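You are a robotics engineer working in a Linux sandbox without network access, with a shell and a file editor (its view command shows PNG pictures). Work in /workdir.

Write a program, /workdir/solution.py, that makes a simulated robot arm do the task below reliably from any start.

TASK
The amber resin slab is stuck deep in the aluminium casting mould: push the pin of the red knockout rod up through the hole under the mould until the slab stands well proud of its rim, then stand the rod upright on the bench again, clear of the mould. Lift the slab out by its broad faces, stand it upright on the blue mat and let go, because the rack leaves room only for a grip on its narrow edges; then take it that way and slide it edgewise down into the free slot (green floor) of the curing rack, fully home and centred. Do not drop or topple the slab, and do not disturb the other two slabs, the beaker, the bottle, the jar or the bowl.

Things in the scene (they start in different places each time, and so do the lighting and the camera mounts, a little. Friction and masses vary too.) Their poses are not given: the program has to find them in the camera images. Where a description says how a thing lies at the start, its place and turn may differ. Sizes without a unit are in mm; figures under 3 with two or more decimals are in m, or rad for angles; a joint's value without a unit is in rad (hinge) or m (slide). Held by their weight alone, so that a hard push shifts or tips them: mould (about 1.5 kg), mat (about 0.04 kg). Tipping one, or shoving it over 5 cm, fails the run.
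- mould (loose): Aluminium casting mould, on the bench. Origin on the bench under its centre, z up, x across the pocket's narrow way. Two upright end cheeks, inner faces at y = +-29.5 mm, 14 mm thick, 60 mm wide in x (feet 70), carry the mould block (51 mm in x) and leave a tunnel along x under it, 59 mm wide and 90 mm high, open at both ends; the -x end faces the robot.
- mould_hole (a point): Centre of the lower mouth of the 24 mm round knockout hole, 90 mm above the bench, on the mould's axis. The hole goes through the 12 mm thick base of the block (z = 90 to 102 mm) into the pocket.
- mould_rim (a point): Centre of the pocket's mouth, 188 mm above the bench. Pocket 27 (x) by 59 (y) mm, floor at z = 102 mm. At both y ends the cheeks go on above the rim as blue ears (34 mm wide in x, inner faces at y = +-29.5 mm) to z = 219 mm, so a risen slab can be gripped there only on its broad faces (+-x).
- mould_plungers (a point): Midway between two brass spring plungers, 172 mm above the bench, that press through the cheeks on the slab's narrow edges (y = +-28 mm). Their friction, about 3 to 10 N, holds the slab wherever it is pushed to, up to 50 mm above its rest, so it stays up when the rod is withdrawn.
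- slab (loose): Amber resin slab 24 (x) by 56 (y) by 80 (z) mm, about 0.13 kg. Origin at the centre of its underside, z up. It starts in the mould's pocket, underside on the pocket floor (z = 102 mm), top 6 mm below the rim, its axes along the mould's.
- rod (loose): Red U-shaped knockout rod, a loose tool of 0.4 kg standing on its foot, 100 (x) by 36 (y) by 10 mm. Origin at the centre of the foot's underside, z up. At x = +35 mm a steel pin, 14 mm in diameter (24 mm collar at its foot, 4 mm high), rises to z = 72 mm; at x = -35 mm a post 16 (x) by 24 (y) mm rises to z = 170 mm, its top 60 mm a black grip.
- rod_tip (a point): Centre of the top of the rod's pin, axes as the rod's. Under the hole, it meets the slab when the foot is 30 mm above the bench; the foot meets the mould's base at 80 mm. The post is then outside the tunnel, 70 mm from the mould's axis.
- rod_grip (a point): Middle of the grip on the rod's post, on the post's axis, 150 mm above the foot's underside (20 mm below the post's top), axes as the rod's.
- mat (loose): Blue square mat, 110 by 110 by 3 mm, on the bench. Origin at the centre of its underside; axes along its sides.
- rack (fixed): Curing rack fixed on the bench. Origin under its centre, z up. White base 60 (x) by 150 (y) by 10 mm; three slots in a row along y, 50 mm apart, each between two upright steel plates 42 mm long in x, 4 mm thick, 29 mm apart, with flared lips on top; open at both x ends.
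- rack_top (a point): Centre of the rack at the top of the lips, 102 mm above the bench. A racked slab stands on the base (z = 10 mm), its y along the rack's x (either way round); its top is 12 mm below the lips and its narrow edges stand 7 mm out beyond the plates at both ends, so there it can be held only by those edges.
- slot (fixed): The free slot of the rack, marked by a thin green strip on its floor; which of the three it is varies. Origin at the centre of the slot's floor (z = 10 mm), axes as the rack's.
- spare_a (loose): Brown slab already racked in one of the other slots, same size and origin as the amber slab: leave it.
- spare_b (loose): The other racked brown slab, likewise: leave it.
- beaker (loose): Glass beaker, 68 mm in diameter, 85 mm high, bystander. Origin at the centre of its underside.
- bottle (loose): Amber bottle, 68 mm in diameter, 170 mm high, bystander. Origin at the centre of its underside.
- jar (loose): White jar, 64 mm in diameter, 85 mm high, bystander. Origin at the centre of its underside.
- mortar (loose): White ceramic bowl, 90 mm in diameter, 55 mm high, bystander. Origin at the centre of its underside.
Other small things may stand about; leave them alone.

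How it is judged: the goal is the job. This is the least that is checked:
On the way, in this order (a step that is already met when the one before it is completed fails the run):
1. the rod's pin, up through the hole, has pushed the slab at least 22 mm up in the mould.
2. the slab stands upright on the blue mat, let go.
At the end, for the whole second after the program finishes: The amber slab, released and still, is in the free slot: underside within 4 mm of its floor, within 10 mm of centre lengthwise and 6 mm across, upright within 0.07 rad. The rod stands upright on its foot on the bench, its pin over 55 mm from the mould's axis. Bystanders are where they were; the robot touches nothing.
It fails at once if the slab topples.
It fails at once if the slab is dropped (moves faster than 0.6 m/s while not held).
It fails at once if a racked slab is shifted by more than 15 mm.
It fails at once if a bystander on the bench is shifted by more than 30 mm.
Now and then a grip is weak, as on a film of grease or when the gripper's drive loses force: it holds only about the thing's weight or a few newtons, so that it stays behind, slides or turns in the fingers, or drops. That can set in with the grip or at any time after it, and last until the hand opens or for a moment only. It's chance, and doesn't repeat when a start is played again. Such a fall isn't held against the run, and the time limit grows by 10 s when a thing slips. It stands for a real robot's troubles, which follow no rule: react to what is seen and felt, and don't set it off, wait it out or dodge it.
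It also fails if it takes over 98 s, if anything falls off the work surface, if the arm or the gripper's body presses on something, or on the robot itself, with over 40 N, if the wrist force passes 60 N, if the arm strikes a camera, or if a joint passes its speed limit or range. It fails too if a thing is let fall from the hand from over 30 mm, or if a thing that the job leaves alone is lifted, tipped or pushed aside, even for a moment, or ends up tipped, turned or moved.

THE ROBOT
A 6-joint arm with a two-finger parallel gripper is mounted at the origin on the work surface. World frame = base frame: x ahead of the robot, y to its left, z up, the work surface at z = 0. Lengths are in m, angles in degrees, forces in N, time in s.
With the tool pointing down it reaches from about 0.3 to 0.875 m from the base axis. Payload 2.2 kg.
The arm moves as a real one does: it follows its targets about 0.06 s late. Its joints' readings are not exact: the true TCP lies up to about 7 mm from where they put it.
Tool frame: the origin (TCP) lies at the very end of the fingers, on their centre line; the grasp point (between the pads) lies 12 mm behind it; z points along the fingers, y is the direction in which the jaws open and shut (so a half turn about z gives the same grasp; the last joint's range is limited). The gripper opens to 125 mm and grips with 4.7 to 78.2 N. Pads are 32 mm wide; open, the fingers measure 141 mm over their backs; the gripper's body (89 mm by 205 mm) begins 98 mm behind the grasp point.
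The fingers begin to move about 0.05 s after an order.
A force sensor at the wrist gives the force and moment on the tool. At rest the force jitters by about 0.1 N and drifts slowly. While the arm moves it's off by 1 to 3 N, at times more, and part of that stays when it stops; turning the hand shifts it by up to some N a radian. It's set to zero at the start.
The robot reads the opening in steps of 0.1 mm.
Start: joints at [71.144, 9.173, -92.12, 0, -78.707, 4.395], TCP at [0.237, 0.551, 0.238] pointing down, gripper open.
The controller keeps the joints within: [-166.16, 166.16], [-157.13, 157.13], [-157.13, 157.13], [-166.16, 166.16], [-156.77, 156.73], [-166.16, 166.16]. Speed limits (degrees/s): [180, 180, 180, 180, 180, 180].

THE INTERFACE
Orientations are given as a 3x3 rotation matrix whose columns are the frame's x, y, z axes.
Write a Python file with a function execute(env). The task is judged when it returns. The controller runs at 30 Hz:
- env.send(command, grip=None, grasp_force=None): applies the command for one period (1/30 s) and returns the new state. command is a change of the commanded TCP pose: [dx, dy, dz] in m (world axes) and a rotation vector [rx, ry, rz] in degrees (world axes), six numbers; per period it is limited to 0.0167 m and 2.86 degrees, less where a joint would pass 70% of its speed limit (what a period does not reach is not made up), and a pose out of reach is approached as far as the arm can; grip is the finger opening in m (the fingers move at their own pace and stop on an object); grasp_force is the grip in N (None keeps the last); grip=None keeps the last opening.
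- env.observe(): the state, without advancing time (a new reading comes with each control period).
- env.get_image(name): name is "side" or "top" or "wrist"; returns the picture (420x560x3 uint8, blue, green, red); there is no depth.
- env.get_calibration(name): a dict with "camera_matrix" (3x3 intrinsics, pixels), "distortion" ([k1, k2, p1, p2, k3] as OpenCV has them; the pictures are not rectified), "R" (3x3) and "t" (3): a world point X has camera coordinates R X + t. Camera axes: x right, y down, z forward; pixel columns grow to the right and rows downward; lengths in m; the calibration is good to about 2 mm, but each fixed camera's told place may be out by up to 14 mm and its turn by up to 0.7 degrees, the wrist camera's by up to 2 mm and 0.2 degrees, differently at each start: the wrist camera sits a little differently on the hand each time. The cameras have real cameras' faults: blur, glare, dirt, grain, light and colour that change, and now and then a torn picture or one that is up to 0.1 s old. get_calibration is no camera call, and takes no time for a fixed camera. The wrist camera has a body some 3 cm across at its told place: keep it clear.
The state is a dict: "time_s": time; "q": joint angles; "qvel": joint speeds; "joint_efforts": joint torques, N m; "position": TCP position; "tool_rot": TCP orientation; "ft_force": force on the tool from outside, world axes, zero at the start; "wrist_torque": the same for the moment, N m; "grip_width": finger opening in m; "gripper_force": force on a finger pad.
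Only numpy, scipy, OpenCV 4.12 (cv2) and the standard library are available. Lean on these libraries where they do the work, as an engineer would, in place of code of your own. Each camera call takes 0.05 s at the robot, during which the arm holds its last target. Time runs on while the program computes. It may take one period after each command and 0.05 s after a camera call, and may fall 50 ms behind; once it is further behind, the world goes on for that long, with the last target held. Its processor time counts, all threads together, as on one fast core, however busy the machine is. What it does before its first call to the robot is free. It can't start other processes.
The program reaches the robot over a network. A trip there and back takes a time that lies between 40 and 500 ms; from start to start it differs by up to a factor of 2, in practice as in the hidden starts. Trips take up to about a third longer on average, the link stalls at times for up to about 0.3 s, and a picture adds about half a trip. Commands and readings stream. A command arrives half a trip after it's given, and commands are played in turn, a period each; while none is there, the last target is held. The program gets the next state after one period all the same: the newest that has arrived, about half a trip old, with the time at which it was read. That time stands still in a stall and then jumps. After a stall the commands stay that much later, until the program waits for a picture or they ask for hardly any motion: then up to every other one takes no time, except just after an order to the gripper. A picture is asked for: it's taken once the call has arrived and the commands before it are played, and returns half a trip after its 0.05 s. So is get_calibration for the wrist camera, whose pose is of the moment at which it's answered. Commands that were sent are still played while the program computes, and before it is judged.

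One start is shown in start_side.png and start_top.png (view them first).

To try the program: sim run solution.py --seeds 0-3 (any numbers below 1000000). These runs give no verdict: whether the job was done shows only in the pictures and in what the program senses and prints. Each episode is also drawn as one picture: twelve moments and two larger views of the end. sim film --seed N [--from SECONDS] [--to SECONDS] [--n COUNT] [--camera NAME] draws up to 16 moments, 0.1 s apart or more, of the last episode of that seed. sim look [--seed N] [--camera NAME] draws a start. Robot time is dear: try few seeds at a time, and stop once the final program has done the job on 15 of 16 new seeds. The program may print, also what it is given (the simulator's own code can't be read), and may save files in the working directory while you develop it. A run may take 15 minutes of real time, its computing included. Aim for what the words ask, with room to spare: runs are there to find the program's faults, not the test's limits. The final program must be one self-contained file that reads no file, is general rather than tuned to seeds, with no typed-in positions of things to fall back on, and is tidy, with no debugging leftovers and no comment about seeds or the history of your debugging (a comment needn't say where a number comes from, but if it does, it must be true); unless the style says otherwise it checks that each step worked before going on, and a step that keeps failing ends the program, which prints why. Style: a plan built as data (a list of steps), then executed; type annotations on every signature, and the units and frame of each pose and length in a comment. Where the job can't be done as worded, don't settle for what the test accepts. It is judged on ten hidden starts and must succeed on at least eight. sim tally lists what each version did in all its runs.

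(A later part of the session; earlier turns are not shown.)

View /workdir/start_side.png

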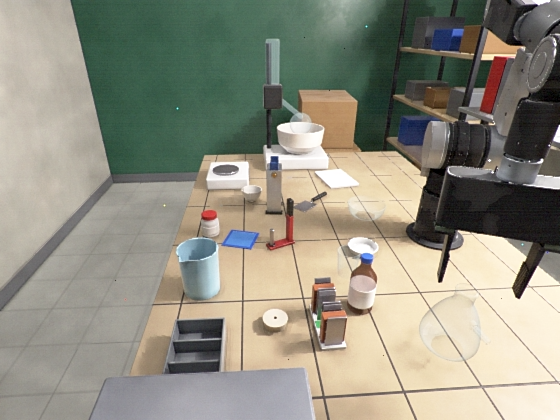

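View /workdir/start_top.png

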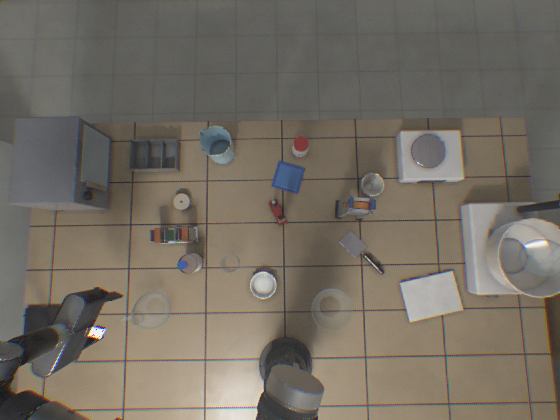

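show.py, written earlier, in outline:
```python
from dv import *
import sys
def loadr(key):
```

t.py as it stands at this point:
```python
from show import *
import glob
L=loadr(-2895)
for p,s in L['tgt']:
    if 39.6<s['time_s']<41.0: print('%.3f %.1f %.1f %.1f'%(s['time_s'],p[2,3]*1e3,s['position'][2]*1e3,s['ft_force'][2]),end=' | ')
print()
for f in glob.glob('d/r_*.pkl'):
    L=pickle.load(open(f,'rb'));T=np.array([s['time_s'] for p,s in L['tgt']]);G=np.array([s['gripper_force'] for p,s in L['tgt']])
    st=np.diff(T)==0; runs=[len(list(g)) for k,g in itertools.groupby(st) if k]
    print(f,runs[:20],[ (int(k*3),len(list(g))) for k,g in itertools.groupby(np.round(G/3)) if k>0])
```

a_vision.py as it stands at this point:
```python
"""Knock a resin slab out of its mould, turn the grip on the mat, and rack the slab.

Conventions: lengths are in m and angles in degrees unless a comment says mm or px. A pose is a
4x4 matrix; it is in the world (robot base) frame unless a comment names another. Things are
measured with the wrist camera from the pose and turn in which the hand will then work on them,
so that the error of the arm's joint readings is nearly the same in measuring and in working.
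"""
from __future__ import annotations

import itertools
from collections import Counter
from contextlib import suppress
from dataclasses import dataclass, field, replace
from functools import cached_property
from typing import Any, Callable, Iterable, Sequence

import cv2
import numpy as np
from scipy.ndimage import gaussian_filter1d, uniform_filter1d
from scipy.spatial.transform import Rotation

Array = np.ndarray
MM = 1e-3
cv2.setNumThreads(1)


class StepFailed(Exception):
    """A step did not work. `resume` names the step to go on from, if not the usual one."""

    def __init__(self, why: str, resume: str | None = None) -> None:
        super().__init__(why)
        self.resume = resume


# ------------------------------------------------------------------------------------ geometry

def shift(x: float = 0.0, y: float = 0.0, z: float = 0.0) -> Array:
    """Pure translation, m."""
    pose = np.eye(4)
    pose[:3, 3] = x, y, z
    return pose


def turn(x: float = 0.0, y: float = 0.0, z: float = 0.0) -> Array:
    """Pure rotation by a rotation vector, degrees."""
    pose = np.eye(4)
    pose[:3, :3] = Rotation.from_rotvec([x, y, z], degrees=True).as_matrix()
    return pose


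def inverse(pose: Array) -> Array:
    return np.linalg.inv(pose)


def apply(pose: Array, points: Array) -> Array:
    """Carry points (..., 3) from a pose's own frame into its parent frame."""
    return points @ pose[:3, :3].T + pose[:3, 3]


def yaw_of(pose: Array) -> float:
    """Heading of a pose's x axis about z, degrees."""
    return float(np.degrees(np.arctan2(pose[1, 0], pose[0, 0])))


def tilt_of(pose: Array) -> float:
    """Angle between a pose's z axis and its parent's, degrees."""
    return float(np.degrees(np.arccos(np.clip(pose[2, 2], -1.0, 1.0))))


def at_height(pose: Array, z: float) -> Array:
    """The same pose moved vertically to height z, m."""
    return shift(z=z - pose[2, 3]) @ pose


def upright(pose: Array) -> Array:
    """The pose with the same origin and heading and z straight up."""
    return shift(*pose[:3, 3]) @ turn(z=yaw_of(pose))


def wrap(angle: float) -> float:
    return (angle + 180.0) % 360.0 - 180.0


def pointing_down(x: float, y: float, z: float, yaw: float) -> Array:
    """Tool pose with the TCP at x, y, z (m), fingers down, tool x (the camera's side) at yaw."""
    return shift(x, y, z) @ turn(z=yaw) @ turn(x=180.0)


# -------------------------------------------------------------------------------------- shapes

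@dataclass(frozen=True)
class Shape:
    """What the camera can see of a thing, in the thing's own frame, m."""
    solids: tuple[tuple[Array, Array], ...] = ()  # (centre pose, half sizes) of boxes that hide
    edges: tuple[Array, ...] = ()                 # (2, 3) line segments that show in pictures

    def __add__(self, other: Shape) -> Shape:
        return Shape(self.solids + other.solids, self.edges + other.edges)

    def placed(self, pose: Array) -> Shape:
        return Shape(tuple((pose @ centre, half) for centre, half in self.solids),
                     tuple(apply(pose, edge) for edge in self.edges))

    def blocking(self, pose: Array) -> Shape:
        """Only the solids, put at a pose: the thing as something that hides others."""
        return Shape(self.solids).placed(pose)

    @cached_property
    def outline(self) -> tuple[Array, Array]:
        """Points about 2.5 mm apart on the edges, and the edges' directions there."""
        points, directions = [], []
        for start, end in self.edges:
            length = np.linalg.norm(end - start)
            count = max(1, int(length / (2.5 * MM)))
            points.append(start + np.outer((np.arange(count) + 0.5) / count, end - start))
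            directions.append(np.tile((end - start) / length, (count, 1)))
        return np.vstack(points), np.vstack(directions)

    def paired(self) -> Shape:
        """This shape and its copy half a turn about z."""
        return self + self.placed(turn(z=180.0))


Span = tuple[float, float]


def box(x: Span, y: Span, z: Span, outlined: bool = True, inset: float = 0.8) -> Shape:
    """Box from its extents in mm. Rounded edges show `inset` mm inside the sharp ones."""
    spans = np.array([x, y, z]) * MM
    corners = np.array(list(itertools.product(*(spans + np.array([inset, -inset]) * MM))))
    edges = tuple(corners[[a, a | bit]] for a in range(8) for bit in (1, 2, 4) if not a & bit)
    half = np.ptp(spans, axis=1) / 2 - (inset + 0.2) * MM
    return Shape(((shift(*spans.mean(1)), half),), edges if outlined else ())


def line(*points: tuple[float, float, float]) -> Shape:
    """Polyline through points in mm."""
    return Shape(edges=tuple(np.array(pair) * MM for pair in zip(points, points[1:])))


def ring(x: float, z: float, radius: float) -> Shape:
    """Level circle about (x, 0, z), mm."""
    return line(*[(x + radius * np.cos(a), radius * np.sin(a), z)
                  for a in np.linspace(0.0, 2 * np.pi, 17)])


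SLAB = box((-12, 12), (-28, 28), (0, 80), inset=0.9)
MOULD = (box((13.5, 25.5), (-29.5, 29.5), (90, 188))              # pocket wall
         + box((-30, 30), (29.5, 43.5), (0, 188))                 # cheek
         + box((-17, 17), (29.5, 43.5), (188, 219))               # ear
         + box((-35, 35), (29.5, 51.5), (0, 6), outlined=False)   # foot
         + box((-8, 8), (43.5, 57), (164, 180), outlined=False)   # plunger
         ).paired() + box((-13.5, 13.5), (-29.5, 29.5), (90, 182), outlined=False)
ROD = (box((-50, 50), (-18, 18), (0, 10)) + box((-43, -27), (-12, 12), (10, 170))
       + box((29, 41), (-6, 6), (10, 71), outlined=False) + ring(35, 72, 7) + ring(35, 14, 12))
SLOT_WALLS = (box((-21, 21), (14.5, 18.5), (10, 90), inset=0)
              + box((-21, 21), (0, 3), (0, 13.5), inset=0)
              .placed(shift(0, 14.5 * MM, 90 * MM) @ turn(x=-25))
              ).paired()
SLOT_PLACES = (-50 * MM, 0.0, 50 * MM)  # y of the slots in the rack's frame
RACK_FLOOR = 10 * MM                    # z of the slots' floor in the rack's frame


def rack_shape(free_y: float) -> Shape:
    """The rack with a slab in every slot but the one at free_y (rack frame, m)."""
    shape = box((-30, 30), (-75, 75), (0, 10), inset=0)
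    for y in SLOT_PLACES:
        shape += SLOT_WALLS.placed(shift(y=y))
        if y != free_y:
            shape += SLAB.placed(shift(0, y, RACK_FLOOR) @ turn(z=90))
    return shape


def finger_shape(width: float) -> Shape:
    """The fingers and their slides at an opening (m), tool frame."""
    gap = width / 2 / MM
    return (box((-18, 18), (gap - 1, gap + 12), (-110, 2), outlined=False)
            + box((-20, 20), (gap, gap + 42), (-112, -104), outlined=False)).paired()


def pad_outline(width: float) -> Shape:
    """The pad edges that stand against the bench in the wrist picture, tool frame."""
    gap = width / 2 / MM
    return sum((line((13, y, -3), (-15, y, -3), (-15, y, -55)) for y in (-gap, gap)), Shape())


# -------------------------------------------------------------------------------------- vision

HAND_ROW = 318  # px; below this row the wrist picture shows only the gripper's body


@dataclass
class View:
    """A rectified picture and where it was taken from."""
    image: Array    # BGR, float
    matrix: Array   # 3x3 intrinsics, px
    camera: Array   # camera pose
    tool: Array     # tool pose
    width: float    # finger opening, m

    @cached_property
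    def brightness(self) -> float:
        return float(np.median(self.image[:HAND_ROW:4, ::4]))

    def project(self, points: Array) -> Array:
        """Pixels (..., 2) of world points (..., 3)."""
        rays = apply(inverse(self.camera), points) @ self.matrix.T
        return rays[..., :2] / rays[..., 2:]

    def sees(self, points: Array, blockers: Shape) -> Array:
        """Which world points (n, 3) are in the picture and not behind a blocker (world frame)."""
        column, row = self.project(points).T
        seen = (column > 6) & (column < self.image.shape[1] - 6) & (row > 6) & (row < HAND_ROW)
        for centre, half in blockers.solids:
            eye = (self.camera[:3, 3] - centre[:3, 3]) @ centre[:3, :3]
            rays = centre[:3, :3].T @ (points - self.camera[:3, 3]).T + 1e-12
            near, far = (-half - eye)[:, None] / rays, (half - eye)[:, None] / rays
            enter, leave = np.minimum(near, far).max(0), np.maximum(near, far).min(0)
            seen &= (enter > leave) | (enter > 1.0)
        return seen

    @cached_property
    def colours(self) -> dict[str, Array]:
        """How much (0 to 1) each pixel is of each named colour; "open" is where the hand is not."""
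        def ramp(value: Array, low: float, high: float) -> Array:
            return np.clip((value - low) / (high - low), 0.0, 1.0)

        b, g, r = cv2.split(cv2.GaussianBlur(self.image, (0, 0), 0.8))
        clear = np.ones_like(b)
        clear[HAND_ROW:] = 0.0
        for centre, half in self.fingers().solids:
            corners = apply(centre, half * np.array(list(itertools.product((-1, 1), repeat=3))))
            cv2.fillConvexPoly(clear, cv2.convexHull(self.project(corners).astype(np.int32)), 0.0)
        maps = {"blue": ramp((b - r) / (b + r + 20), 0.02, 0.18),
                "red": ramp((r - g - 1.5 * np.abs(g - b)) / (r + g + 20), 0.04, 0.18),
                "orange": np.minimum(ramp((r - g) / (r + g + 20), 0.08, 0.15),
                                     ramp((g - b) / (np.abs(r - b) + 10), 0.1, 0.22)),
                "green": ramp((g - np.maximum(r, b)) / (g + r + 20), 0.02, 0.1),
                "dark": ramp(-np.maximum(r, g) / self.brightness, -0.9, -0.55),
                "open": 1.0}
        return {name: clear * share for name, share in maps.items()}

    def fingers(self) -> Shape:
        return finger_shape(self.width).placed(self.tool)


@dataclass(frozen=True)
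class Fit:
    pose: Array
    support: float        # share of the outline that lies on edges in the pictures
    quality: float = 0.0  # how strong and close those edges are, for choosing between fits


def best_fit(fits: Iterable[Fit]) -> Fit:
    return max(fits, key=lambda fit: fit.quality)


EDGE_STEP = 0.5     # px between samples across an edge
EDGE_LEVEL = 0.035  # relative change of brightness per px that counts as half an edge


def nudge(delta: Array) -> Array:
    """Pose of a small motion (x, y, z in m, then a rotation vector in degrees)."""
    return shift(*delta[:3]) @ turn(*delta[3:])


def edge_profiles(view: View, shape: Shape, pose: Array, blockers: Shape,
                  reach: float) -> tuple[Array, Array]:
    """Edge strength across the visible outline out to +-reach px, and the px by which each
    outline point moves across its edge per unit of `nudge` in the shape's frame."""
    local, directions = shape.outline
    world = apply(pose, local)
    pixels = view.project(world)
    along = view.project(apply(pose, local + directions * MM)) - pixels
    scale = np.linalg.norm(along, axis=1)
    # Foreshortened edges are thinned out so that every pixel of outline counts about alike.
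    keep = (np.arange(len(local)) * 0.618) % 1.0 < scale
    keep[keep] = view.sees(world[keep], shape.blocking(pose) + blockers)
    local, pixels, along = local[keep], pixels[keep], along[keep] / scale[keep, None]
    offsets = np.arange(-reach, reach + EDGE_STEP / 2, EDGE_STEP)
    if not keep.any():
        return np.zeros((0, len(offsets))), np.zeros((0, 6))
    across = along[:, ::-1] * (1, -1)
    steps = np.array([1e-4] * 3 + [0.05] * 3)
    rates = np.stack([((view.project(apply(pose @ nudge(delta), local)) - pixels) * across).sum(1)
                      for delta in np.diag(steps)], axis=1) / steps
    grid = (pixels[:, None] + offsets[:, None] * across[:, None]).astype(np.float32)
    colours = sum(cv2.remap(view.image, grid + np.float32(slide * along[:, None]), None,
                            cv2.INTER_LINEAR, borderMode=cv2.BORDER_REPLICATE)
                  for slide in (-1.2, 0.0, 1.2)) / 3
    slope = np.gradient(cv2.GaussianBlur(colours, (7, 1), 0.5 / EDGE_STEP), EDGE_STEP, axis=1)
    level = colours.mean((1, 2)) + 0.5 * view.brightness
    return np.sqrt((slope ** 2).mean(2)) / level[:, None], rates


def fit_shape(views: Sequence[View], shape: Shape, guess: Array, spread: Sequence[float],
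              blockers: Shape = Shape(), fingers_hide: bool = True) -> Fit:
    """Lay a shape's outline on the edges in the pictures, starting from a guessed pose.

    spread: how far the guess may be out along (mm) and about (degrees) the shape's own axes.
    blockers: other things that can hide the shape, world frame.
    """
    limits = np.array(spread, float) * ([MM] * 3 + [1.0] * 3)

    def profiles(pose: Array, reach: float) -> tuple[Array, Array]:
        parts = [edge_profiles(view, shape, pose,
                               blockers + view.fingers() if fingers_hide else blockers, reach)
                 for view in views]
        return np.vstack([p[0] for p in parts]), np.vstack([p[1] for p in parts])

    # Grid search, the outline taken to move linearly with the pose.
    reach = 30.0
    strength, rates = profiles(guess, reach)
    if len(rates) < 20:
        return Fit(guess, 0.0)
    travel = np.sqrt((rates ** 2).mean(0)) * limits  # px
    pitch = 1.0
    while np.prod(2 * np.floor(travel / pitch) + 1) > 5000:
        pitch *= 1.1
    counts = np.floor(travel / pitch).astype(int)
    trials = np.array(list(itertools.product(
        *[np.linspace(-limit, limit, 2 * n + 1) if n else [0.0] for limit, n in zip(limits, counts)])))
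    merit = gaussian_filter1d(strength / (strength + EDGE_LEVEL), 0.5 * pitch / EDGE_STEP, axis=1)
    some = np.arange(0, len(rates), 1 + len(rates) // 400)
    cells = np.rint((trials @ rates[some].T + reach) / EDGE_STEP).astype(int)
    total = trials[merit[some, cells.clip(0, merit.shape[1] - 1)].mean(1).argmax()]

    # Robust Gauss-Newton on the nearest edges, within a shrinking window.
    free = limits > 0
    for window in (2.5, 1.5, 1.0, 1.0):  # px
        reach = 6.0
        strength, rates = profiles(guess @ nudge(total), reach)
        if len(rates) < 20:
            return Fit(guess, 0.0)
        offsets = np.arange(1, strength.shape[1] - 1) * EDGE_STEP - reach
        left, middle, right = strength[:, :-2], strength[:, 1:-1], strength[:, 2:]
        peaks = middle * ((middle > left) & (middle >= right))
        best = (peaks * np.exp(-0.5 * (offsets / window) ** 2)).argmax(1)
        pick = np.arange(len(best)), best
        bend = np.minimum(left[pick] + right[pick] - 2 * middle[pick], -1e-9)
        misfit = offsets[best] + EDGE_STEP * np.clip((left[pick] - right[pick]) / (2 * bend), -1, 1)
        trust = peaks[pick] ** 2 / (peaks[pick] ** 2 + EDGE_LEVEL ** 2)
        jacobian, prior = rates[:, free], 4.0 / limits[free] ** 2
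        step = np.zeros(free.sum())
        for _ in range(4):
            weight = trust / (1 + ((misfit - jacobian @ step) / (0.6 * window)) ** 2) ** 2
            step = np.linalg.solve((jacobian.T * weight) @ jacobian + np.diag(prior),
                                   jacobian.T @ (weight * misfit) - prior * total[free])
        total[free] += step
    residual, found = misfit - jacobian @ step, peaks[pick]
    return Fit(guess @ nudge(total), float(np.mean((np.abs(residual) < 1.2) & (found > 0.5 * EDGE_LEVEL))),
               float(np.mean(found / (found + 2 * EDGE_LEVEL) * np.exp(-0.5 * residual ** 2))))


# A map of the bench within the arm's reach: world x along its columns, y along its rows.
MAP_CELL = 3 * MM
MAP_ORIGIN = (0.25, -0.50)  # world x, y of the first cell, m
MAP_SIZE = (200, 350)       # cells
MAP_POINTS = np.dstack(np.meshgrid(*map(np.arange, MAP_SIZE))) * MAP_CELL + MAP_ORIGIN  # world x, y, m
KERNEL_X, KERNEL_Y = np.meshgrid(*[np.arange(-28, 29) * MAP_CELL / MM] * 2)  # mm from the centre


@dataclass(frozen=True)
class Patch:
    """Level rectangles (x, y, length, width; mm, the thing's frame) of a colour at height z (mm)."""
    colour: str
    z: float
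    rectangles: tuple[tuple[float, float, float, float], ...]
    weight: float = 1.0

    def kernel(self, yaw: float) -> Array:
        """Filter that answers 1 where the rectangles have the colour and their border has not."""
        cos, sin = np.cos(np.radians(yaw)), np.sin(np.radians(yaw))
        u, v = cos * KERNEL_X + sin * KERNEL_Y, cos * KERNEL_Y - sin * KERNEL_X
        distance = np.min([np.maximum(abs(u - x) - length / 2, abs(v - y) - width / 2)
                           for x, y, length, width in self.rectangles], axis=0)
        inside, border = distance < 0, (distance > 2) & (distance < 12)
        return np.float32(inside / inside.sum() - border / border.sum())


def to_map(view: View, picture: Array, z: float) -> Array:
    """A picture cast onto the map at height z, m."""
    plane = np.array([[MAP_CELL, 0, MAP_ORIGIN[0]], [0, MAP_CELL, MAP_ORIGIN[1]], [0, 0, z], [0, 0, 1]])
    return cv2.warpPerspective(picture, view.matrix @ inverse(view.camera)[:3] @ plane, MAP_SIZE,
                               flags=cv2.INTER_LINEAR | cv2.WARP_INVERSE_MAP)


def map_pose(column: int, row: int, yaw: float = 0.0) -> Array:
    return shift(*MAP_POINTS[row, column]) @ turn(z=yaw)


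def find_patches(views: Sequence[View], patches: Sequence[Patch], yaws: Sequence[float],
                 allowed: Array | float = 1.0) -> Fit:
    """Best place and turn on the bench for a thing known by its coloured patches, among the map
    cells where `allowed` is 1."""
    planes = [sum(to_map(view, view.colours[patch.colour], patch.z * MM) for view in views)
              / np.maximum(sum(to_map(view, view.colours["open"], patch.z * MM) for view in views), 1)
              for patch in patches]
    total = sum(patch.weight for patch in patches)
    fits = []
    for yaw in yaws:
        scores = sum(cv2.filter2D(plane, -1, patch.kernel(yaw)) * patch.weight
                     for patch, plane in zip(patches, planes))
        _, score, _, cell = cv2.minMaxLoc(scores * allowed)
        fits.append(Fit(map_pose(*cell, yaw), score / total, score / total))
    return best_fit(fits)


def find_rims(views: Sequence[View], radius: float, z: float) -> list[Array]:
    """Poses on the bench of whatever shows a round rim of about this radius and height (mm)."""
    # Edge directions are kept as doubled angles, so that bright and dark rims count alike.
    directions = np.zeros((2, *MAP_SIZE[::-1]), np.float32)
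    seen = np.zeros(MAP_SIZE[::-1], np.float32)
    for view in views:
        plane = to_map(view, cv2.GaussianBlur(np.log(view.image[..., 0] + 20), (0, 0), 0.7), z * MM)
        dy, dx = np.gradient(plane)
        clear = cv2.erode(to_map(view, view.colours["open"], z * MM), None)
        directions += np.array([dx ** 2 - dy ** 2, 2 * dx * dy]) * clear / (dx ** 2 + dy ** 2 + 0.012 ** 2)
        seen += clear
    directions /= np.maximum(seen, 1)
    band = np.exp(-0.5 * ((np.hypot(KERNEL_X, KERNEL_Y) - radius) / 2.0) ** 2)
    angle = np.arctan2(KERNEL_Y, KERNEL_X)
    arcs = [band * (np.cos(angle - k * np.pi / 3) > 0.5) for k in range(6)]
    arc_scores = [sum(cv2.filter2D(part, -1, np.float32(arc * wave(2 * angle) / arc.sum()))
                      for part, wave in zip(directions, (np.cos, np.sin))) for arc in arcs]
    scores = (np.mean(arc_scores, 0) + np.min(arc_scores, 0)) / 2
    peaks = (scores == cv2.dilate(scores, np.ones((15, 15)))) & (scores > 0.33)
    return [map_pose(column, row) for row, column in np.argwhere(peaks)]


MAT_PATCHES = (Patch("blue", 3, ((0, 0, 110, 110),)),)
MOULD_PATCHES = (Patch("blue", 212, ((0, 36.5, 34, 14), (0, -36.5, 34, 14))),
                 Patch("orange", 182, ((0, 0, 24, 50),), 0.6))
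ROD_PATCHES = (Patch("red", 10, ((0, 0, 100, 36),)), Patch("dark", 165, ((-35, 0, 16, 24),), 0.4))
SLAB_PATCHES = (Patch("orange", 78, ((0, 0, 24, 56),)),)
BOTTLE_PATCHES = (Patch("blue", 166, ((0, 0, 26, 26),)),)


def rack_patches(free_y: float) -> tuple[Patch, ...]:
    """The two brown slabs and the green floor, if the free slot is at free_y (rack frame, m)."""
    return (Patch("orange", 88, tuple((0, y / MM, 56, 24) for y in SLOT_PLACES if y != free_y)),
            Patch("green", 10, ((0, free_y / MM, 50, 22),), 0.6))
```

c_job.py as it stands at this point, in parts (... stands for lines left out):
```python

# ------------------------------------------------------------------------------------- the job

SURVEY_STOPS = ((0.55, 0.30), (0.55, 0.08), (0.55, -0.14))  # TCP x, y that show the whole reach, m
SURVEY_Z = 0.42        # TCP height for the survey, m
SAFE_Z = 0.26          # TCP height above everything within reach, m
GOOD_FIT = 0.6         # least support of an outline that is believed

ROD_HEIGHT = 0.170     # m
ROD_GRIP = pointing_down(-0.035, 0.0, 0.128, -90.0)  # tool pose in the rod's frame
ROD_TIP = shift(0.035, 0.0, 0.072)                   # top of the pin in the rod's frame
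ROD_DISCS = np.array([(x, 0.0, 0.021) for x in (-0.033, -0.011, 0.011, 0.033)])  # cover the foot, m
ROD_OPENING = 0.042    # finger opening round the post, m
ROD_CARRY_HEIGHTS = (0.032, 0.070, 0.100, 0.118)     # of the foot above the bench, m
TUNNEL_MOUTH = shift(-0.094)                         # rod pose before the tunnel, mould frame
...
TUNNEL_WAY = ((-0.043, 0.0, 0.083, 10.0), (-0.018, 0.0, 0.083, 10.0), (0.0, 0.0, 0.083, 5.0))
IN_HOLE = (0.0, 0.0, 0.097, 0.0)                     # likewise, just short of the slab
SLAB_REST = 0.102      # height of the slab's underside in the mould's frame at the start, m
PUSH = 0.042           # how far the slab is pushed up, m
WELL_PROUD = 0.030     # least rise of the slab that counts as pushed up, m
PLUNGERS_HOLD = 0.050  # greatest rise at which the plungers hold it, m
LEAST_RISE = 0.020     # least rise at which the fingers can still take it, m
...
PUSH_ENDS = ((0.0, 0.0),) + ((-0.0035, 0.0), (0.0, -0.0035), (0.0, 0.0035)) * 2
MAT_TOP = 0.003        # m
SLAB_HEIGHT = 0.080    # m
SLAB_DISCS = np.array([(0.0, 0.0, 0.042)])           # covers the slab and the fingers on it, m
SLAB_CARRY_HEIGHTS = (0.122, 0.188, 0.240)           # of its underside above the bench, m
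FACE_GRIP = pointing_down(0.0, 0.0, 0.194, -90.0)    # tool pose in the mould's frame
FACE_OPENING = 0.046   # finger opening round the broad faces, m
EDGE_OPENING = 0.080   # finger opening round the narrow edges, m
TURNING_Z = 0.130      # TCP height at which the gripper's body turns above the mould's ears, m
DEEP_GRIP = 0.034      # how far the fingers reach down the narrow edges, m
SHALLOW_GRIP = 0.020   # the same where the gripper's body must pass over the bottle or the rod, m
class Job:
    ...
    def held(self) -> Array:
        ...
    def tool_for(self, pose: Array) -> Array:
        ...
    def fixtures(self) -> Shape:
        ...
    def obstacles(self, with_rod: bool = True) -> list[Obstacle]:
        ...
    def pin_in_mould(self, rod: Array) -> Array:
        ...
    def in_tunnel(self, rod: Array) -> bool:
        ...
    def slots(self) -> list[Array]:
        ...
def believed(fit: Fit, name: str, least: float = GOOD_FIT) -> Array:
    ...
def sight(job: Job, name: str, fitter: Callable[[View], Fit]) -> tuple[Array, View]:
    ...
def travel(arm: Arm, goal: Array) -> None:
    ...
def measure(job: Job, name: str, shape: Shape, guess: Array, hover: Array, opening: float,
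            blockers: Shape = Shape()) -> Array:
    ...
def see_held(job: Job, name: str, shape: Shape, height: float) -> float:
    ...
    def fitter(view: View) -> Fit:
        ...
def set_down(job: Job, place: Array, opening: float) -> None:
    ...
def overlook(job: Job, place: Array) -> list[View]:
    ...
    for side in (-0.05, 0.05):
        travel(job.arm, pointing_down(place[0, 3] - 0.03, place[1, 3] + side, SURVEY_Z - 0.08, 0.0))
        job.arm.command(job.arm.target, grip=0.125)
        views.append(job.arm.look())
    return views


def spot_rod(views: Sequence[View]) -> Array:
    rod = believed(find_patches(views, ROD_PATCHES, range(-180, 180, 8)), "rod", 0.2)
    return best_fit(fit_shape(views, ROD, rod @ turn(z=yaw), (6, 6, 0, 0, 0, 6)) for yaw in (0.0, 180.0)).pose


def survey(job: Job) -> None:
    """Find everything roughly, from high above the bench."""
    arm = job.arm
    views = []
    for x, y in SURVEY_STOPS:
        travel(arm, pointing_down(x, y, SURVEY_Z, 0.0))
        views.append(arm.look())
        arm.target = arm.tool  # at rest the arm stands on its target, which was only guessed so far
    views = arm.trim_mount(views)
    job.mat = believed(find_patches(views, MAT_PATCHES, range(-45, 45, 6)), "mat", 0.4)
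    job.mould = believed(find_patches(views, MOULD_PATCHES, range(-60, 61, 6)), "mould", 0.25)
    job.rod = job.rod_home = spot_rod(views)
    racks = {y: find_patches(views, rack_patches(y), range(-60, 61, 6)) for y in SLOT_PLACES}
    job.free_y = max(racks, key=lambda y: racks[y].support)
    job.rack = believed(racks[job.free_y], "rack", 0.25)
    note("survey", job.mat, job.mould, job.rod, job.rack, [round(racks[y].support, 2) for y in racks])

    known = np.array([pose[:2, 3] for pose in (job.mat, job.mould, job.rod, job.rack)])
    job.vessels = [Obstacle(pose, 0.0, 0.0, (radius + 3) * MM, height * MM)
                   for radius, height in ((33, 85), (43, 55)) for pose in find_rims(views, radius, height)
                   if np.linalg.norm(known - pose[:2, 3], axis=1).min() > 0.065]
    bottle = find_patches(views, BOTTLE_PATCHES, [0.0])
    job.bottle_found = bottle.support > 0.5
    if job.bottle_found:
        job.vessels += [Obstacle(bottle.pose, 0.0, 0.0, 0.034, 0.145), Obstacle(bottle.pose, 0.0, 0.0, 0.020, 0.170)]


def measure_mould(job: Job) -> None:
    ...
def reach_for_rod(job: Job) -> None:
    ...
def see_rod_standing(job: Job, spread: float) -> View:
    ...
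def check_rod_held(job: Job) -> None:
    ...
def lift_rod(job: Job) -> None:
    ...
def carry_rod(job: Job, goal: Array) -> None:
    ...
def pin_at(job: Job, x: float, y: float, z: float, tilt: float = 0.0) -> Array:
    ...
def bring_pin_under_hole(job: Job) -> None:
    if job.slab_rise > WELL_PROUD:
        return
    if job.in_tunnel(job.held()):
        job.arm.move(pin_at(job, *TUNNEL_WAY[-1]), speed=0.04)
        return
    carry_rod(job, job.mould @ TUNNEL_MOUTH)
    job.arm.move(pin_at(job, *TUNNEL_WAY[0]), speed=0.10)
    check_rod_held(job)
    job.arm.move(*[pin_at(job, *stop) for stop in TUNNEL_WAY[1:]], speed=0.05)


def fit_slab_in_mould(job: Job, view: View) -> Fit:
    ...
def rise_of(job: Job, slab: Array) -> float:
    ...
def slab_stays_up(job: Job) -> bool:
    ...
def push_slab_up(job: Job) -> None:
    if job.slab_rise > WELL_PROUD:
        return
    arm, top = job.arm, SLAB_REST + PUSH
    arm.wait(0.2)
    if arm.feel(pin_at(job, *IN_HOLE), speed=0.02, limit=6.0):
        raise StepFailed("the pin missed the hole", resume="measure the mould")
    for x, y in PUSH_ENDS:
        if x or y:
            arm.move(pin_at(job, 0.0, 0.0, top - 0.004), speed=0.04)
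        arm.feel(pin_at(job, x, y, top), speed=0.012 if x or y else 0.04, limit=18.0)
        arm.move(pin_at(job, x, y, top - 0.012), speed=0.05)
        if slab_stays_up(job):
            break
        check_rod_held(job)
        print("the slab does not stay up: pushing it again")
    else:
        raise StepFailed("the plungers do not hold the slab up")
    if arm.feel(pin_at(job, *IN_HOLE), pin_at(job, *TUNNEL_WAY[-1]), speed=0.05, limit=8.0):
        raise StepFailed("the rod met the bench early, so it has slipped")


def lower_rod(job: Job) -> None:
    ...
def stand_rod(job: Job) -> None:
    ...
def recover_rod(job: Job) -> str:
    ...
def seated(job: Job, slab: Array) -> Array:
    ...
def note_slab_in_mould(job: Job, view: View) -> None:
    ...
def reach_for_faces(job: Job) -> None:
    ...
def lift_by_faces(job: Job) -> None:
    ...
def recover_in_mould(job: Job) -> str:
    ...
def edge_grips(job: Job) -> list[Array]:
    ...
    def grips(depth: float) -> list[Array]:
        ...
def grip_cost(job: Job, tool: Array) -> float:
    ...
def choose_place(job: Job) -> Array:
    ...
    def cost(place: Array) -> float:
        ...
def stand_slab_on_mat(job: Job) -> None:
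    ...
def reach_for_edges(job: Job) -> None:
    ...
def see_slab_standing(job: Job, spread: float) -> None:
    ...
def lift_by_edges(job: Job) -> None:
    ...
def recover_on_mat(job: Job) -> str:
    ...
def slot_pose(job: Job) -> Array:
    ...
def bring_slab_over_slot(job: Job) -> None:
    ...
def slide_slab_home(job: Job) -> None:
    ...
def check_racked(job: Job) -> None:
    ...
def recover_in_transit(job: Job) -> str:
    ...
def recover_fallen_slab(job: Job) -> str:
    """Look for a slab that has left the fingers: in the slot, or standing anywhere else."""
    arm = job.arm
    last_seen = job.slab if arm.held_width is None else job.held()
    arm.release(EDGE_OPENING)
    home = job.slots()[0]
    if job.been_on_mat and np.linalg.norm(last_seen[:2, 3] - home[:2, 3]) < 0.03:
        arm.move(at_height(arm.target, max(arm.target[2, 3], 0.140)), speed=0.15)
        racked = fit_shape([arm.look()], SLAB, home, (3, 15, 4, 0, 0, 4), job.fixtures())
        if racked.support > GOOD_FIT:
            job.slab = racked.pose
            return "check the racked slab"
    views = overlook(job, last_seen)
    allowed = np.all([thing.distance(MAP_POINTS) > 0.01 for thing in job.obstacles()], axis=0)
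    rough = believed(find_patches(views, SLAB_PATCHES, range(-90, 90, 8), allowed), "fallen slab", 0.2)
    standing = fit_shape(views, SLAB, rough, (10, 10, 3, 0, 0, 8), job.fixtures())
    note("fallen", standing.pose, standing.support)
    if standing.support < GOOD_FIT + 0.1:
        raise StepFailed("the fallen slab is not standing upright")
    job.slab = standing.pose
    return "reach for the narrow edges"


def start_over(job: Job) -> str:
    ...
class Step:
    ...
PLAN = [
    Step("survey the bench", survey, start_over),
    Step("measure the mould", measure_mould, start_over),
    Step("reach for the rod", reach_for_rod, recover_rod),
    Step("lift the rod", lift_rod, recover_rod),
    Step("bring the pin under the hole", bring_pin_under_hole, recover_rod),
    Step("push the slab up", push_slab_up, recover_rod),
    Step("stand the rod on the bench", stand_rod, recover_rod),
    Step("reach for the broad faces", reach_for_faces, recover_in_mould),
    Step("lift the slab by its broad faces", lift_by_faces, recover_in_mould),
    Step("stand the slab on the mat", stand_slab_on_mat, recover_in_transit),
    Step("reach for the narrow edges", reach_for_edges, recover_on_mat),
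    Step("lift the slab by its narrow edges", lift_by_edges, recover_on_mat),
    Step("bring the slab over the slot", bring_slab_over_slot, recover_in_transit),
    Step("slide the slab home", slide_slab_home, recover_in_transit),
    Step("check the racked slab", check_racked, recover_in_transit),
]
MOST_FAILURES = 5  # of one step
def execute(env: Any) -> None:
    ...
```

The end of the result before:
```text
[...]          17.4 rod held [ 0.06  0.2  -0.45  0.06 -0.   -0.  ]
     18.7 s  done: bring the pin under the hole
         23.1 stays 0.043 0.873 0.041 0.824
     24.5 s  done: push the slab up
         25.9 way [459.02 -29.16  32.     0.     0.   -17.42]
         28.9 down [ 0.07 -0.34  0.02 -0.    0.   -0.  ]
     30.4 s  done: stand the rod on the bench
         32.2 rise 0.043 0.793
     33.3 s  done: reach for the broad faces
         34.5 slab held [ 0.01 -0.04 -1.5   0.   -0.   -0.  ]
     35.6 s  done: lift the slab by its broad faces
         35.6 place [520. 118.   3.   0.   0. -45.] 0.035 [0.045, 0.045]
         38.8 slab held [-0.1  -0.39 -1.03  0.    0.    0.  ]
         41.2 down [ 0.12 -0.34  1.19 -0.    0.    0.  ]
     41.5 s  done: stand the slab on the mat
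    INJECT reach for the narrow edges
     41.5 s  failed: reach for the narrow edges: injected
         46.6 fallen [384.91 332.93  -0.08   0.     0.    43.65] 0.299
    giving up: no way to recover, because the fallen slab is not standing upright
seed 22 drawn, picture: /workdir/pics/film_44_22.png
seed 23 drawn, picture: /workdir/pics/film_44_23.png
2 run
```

```bash
cd /workdir; cat > t.py <<'E'
from show import *
L=loadr(-2895);f=L['fits'][-1];V=f['views']
cv2.imwrite('m.png',np.vstack([np.hstack([v.image for v in V]),np.hstack([np.dstack([v.colours['orange']*255]*3) for v in V])]).astype(np.uint8))
al=np.linalg.norm(MAP_POINTS-(0.52,0.118),axis=-1)<0.1
r=find_patches(V,SLAB_PATCHES,range(-90,90,8),al);print(vec(r.pose),r.support)
g=fit_shape(V,SLAB,r.pose,(10,10,3,0,0,8));print(vec(g.pose),g.support)
E
python3 t.py
```

View /workdir/m.png

```text
[613. 154.   0.   0.   0. -74.] 0.16538652777671814
[604.22 150.8   -0.15   0.     0.   -72.23] 0.33793103448275863
```

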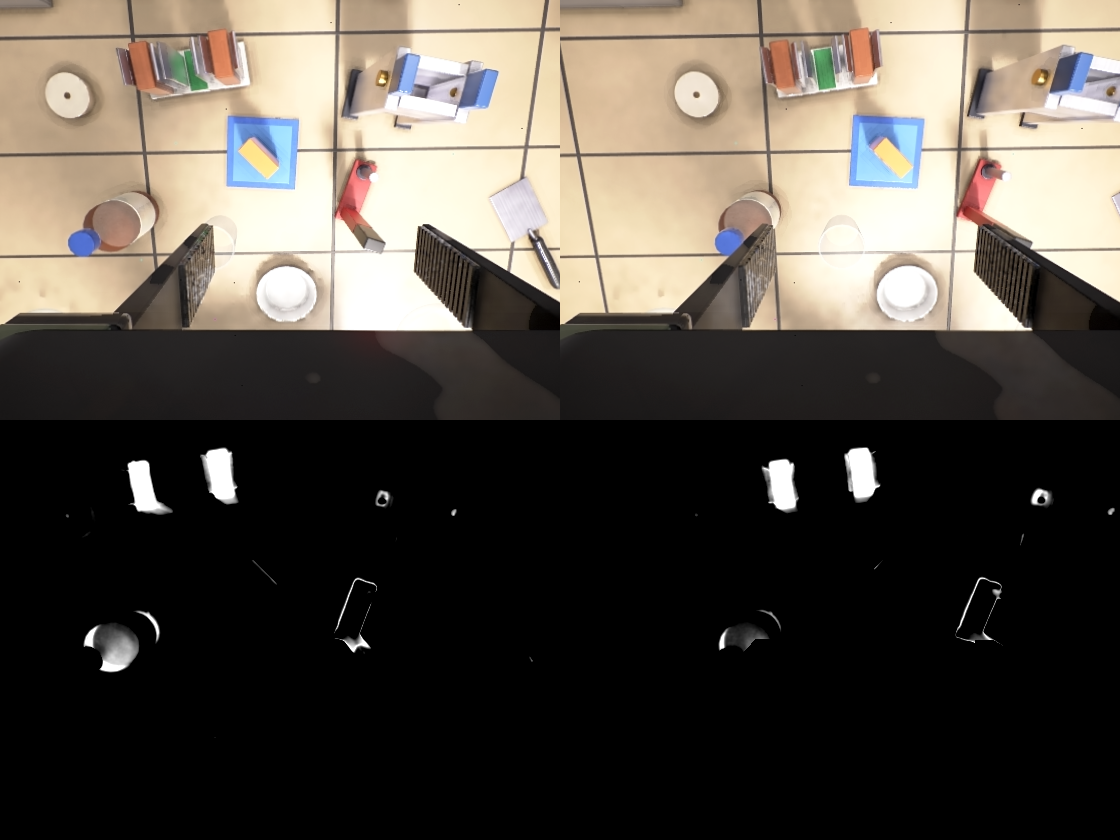

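```bash
cd /workdir; python3 - <<'E'
def sub(s,a,b):
    assert s.count(a)==1,(s.count(a),a); return s.replace(a,b)
def between(s,a,b,new):
    i=s.index(a); j=s.index(b,i); return s[:i]+new+s[j:]
s=open('a_vision.py').read()
s=between(s,'        maps = {"blue"','                "green"','''        warmth = (r - b) / (r + b + 20)
        not_red = ramp((g - b) / (np.abs(r - b) + 10), 0.1, 0.22)
        maps = {"blue": ramp(-warmth, 0.02, 0.18),
                "red": ramp((r - g - 1.5 * np.abs(g - b)) / (r + g + 20), 0.04, 0.18),
                "brown": np.minimum(not_red, ramp((r - g) / (r + g + 20), 0.08, 0.15)),
                "amber": np.minimum(not_red, ramp(warmth - np.median(warmth[:HAND_ROW:4, ::4]), 0.08, 0.2)),
''')
s=s.replace('Patch("orange", 88','Patch("brown", 88').replace('Patch("orange"','Patch("amber"')
open('a_vision.py','w').write(s)
s=open('c_job.py').read()
s=sub(s,'''        raise StepFailed("the pin missed the hole"''','''        arm.move(pin_at(job, *TUNNEL_WAY[-1]), speed=0.04)
        arm.settle()
        raise StepFailed("the pin missed the hole"''')
s=sub(s,'''    allowed = np.all([thing.distance(MAP_POINTS) > 0.01 for thing in job.obstacles()], axis=0)
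''','''    allowed = np.all([np.linalg.norm(MAP_POINTS - last_seen[:2, 3], axis=-1) < 0.15,
                      *(thing.distance(MAP_POINTS) > 0.02 for thing in job.obstacles())], axis=0)
''')
open('c_job.py','w').write(s)
E
python3 t.py; cat > t2.py <<'E'
from show import *
import glob,sys
for f in sorted(glob.glob('d/r_*.pkl')):
    k=f[4:-4];L=loadr(k);V=L['fits'][1]['views'];o=[]
    for n,p,y in (('mat',MAT_PATCHES,range(-45,45,6)),('mould',MOULD_PATCHES,range(-60,61,6)),('rod',ROD_PATCHES,range(-180,180,8)),('bottle',BOTTLE_PATCHES,[0])):
        a=find_patches(V,p,y);b=find_patches(V,p,y,np.linalg.norm(MAP_POINTS-a.pose[:2,3],axis=-1)>0.06);o.append('%s %.2f/%.2f'%(n,a.support,b.support))
    r=sorted(find_patches(V,rack_patches(y),range(-60,61,6)).support for y in SLOT_PLACES)
    q=[fit_shape(V,ROD,L['fits'][i]['guess'],(6,6,0,0,0,6)).quality for i in (1,2)]
    print(k,*o,'rack %.2f/%.2f'%(r[2],r[1]),'flip %.2f/%.2f'%tuple(q),'pads',vec(L['fits'][0]['pose'])[:3],round(L['fits'][0]['sup'],2))
E
python3 t2.py
```

```text
-10355 mat 0.96/0.25 mould 0.87/0.33 rod 0.64/0.35 bottle 0.93/0.30 rack 0.63/0.37 flip 0.42/0.30 pads [-0.1   0.72 -1.25] 0.97
-10744 mat 0.95/0.30 mould 0.76/0.33 rod 0.69/0.35 bottle 0.88/0.64 rack 0.62/0.37 flip 0.43/0.30 pads [-1.04 -1.11  0.86] 0.99
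-1503 mat 0.97/0.23 mould 0.73/0.29 rod 0.70/0.31 bottle 0.92/0.54 rack 0.66/0.49 flip 0.45/0.31 pads [-0.78  0.61 -0.13] 0.98
-17276 mat 0.95/0.32 mould 0.50/0.31 rod 0.75/0.42 bottle 0.92/0.63 rack 0.67/0.55 flip 0.47/0.33 pads [ 0.05  0.26 -0.73] 0.98
-23198 mat 0.96/0.30 mould 0.82/0.28 rod 0.66/0.29 bottle 0.87/0.60 rack 0.63/0.39 flip 0.44/0.27 pads [-0.63 -0.49 -0.6 ] 0.98
-2895 mat 0.88/0.23 mould 0.80/0.29 rod 0.62/0.36 bottle 0.90/0.35 rack 0.61/0.37 flip 0.46/0.30 pads [-0.61  0.42 -1.79] 1.0
-3940 mat 0.95/0.25 mould 0.77/0.28 rod 0.53/0.24 bottle 0.85/0.45 rack 0.68/0.52 flip 0.36/0.22 pads [-1.49  0.51  0.12] 0.99
11052 mat 0.95/0.22 mould 0.80/0.29 rod 0.74/0.34 bottle 0.91/0.41 rack 0.62/0.52 flip 0.40/0.29 pads [ 0.15  0.21 -0.79] 0.99
11487 mat 0.96/0.28 mould 0.75/0.28 rod 0.66/0.37 bottle 0.92/0.61 rack 0.68/0.54 flip 0.46/0.30 pads [ 0.63 -0.05 -0.96] 0.97
11580 mat 0.91/0.23 mould 0.54/0.29 rod 0.56/0.26 bottle 0.89/0.46 rack 0.59/0.45 flip 0.38/0.24 pads [-0.87  0.74 -0.35] 0.99
17256 mat 0.95/0.22 mould 0.82/0.31 rod 0.68/0.42 bottle 0.81/0.30 rack 0.56/0.43 flip 0.45/0.26 pads [ 0.68  0.39 -0.63] 0.98
18071 mat 0.95/0.31 mould 0.83/0.30 rod 0.78/0.38 bottle 0.91/0.62 rack 0.59/0.45 flip 0.48/0.34 pads [1.51 0.69 0.64] 1.0
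20004 mat 0.95/0.27 mould 0.71/0.28 rod 0.61/0.24 bottle 0.91/0.60 rack 0.68/0.55 flip 0.36/0.25 pads [-1.17  0.48 -1.19] 0.97
23129 mat 0.95/0.34 mould 0.79/0.28 rod 0.53/0.40 bottle 0.89/0.56 rack 0.59/0.38 flip 0.47/0.29 pads [ 0.13 -1.69 -1.04] 0.99
23292 mat 0.96/0.29 mould 0.78/0.29 rod 0.73/0.33 bottle 0.91/0.63 rack 0.68/0.42 flip 0.42/0.33 pads [0.57 0.28 1.31] 1.0
30091 mat 0.95/0.32 mould 0.88/0.32 rod 0.71/0.42 bottle 0.90/0.64 rack 0.68/0.54 flip 0.46/0.30 pads [-1.48  0.93  0.27] 0.97
30824 mat 0.77/0.29 mould 0.60/0.28 rod 0.59/0.35 bottle 0.89/0.63 rack 0.55/0.38 flip 0.41/0.28 pads [ 1.86 -1.38  0.2 ] 0.99
31080 mat 0.94/0.21 mould 0.72/0.27 rod 0.73/0.30 bottle 0.86/0.51 rack 0.50/0.36 flip 0.46/0.32 pads [ 1.02 -0.13 -1.39] 0.99
31104 mat 0.97/0.28 mould 0.78/0.28 rod 0.69/0.44 bottle 0.90/0.60 rack 0.67/0.54 flip 0.47/0.28 pads [ 0.12  1.27 -0.95] 0.97
31287 mat 0.93/0.32 mould 0.81/0.35 rod 0.71/0.37 bottle 0.91/0.61 rack 0.63/0.52 flip 0.41/0.34 pads [-0.46  0.49  0.46] 1.0
31440 mat 0.93/0.26 mould 0.82/0.32 rod 0.73/0.32 bottle 0.78/0.61 rack 0.65/0.41 flip 0.41/0.29 pads [-1.13 -0.07 -0.91] 0.97
33111 mat 0.95/0.27 mould 0.75/0.28 rod 0.43/0.31 bottle 0.64/0.58 rack 0.51/0.42 flip 0.38/0.25 pads [ 0.12  1.09 -0.48] 0.98
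40705 mat 0.94/0.24 mould 0.81/0.28 rod 0.71/0.36 bottle 0.96/0.37 rack 0.50/0.36 flip 0.42/0.33 pads [-0.83 -1.11  0.05] 0.99
8871 mat 0.93/0.45 mould 0.71/0.28 rod 0.67/0.39 bottle 0.94/0.54 rack 0.60/0.38 flip 0.41/0.29 pads [-0.03 -0.27 -0.52] 0.99
9510 mat 0.96/0.23 mould 0.83/0.35 rod 0.71/0.32 bottle 0.87/0.34 rack 0.61/0.35 flip 0.45/0.31 pads [-0.42 -0.93 -0.09] 0.99
Traceback (most recent call last):
  File "/workdir/t.py", line 3, in <module>
    cv2.imwrite('m.png',np.vstack([np.hstack([v.image for v in V]),np.hstack([np.dstack([v.colours['orange']*255]*3) for v in V])]).astype(np.uint8))
                                                                                         ~~~~~~~~~^^^^^^^^^^
KeyError: 'orange'
```

```bash
cd /workdir; python3 - <<'E'
def sub(s,a,b):
    assert s.count(a)==1,(s.count(a),a); return s.replace(a,b)
def between(s,a,b,new):
    i=s.index(a); j=s.index(b,i); return s[:i]+new+s[j:]
s=open('a_vision.py').read()
s=sub(s,'def find_patches','''def map_distance(pose: Array) -> Array:
    """Level distance of every map cell from a pose, m."""
    return np.linalg.norm(MAP_POINTS - pose[:2, 3], axis=-1)


def find_patches''')
open('a_vision.py','w').write(s)
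s=open('c_job.py').read()
s=between(s,'def spot_rod','def survey','''def spot_rod(views: Sequence[View]) -> Array:
    """The rod's pose: of the two likeliest red places, either way round, the best outline."""
    yaws = range(-180, 180, 8)
    first = believed(find_patches(views, ROD_PATCHES, yaws), "rod", 0.2)
    second = find_patches(views, ROD_PATCHES, yaws, map_distance(first) > 0.06).pose
    return believed(best_fit(fit_shape(views, ROD, place @ turn(z=yaw), (6, 6, 0, 0, 0, 6))
                             for place in (first, second) for yaw in (0.0, 180.0)), "rod", 0.45)


def spot_rack(views: Sequence[View]) -> tuple[Array, float]:
    """The rack's pose and its free slot's y (rack frame, m), by colours and outline together."""
    options = []
    for free_y in SLOT_PLACES:
        colours = find_patches(views, rack_patches(free_y), range(-60, 61, 6))
        outline = fit_shape(views[:2], rack_shape(free_y), colours.pose, (6, 6, 0, 0, 0, 6))
        options.append((colours.quality + outline.quality, outline, free_y))
    note("racks", [(round(o[0], 2), round(o[1].quality, 2), round(o[1].support, 2)) for o in options])
    _, outline, free_y = max(options, key=lambda option: option[0])
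    return believed(outline, "rack", 0.45), free_y


''')
s=between(s,'    racks = {y:','    known = ','''    job.rack, job.free_y = spot_rack(views)
    note("survey", job.mat, job.mould, job.rod, job.rack)

''')
s=sub(s,"find_patches(views, BOTTLE_PATCHES, [0.0])","find_patches(views, BOTTLE_PATCHES, [0.0],\n                          (map_distance(job.mould) > 0.10) & (map_distance(job.mat) > 0.10))")
s=sub(s,"np.linalg.norm(MAP_POINTS - last_seen[:2, 3], axis=-1) < 0.15","map_distance(last_seen) < 0.15")
s=sub(s,"((0.55, 0.30), (0.55, 0.08), (0.55, -0.14))","((0.54, 0.30), (0.54, 0.06), (0.54, -0.18))")
open('c_job.py','w').write(s)
E
cat a_vision.py b_arm.py c_job.py > sol_mod.py; cat > t2.py <<'E'
from show import *
import glob,sol_mod as S
S.note=lambda *a:print(*a,end=' ')
for f in sorted(glob.glob('d/r_*.pkl')):
    k=f[4:-4];L=loadr(k);V=[S.View(v.image,v.matrix,v.camera,v.tool,v.width) for v in L['fits'][1]['views']]
    t=time.process_time();r=S.spot_rod(V);p,y=S.spot_rack(V)
    print(k,np.linalg.norm(r[:2,3]-L['fits'][1]['pose'][:2,3]).round(3),round(L['fits'][1]['sup'],2),y,round(time.process_time()-t,1))
E
python3 t2.py
```

```text
racks [(0.72, 0.35, 0.63), (1.08, 0.45, 0.87), (0.65, 0.31, 0.62)] -10355 0.0 0.76 0.0 3.7
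racks [(0.71, 0.33, 0.56), (1.1, 0.47, 0.83), (0.69, 0.33, 0.57)] -10744 0.001 0.81 0.0 3.5
racks [(0.9, 0.4, 0.67), (0.77, 0.32, 0.53), (1.17, 0.51, 0.84)] -1503 0.0 0.8 0.05 3.3
racks [(1.15, 0.48, 0.83), (0.75, 0.35, 0.59), (0.89, 0.34, 0.62)] -17276 0.0 0.85 -0.05 3.3
racks [(0.7, 0.32, 0.59), (1.1, 0.47, 0.87), (0.67, 0.28, 0.51)] -23198 0.0 0.83 0.0 3.5
racks [(0.65, 0.28, 0.57), (1.02, 0.42, 0.82), (0.65, 0.3, 0.55)] -2895 0.0 0.84 0.0 3.3
racks [(1.12, 0.44, 0.82), (0.71, 0.3, 0.56), (0.84, 0.32, 0.56)] -3940 0.0 0.85 -0.05 3.5
racks [(1.08, 0.46, 0.85), (0.7, 0.31, 0.59), (0.87, 0.35, 0.62)] 11052 0.0 0.75 -0.05 3.4
racks [(1.18, 0.5, 0.86), (0.77, 0.37, 0.63), (0.9, 0.37, 0.58)] 11487 0.001 0.78 -0.05 3.6
racks [(1.0, 0.41, 0.8), (0.63, 0.27, 0.51), (0.78, 0.34, 0.62)] 11580 0.0 0.77 -0.05 3.2
racks [(1.04, 0.47, 0.83), (0.72, 0.37, 0.61), (0.78, 0.35, 0.61)] 17256 0.0 0.71 -0.05 3.5
racks [(0.83, 0.38, 0.64), (0.74, 0.35, 0.57), (1.1, 0.51, 0.85)] 18071 0.0 0.82 0.05 3.0
racks [(0.92, 0.37, 0.64), (0.79, 0.36, 0.61), (1.17, 0.49, 0.88)] 20004 0.0 0.7 0.05 3.3
racks [(0.69, 0.35, 0.59), (1.07, 0.48, 0.81), (0.73, 0.35, 0.59)] 23129 0.001 0.79 0.0 3.3
racks [(0.77, 0.35, 0.59), (1.16, 0.48, 0.83), (0.77, 0.36, 0.61)] 23292 0.0 0.75 0.0 3.4
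racks [(0.92, 0.38, 0.68), (0.75, 0.33, 0.58), (1.16, 0.47, 0.86)] 30091 0.0 0.83 0.05 3.2
racks [(0.64, 0.27, 0.55), (0.93, 0.38, 0.81), (0.55, 0.25, 0.5)] 30824 0.0 0.78 0.0 3.3
racks [(0.72, 0.36, 0.59), (0.69, 0.35, 0.6), (1.0, 0.5, 0.83)] 31080 0.0 0.75 0.05 3.5
racks [(1.14, 0.47, 0.8), (0.73, 0.33, 0.58), (0.9, 0.36, 0.62)] 31104 0.0 0.82 -0.05 3.3
racks [(0.87, 0.35, 0.58), (0.72, 0.35, 0.61), (1.11, 0.48, 0.8)] 31287 0.0 0.68 0.05 3.4
racks [(0.74, 0.34, 0.53), (1.14, 0.49, 0.82), (0.71, 0.33, 0.56)] 31440 0.0 0.76 0.0 3.7
racks [(0.76, 0.33, 0.63), (0.64, 0.32, 0.59), (0.94, 0.43, 0.83)] 33111 0.001 0.78 0.05 3.4
racks [(0.78, 0.41, 0.68), (0.71, 0.36, 0.57), (1.01, 0.5, 0.85)] 40705 0.001 0.69 0.05 3.1
racks [(0.7, 0.32, 0.55), (1.07, 0.47, 0.8), (0.65, 0.31, 0.54)] 8871 0.0 0.72 0.0 3.1
racks [(0.67, 0.33, 0.57), (1.07, 0.47, 0.84), (0.72, 0.37, 0.66)] 9510 0.0 0.86 0.0 3.4
```

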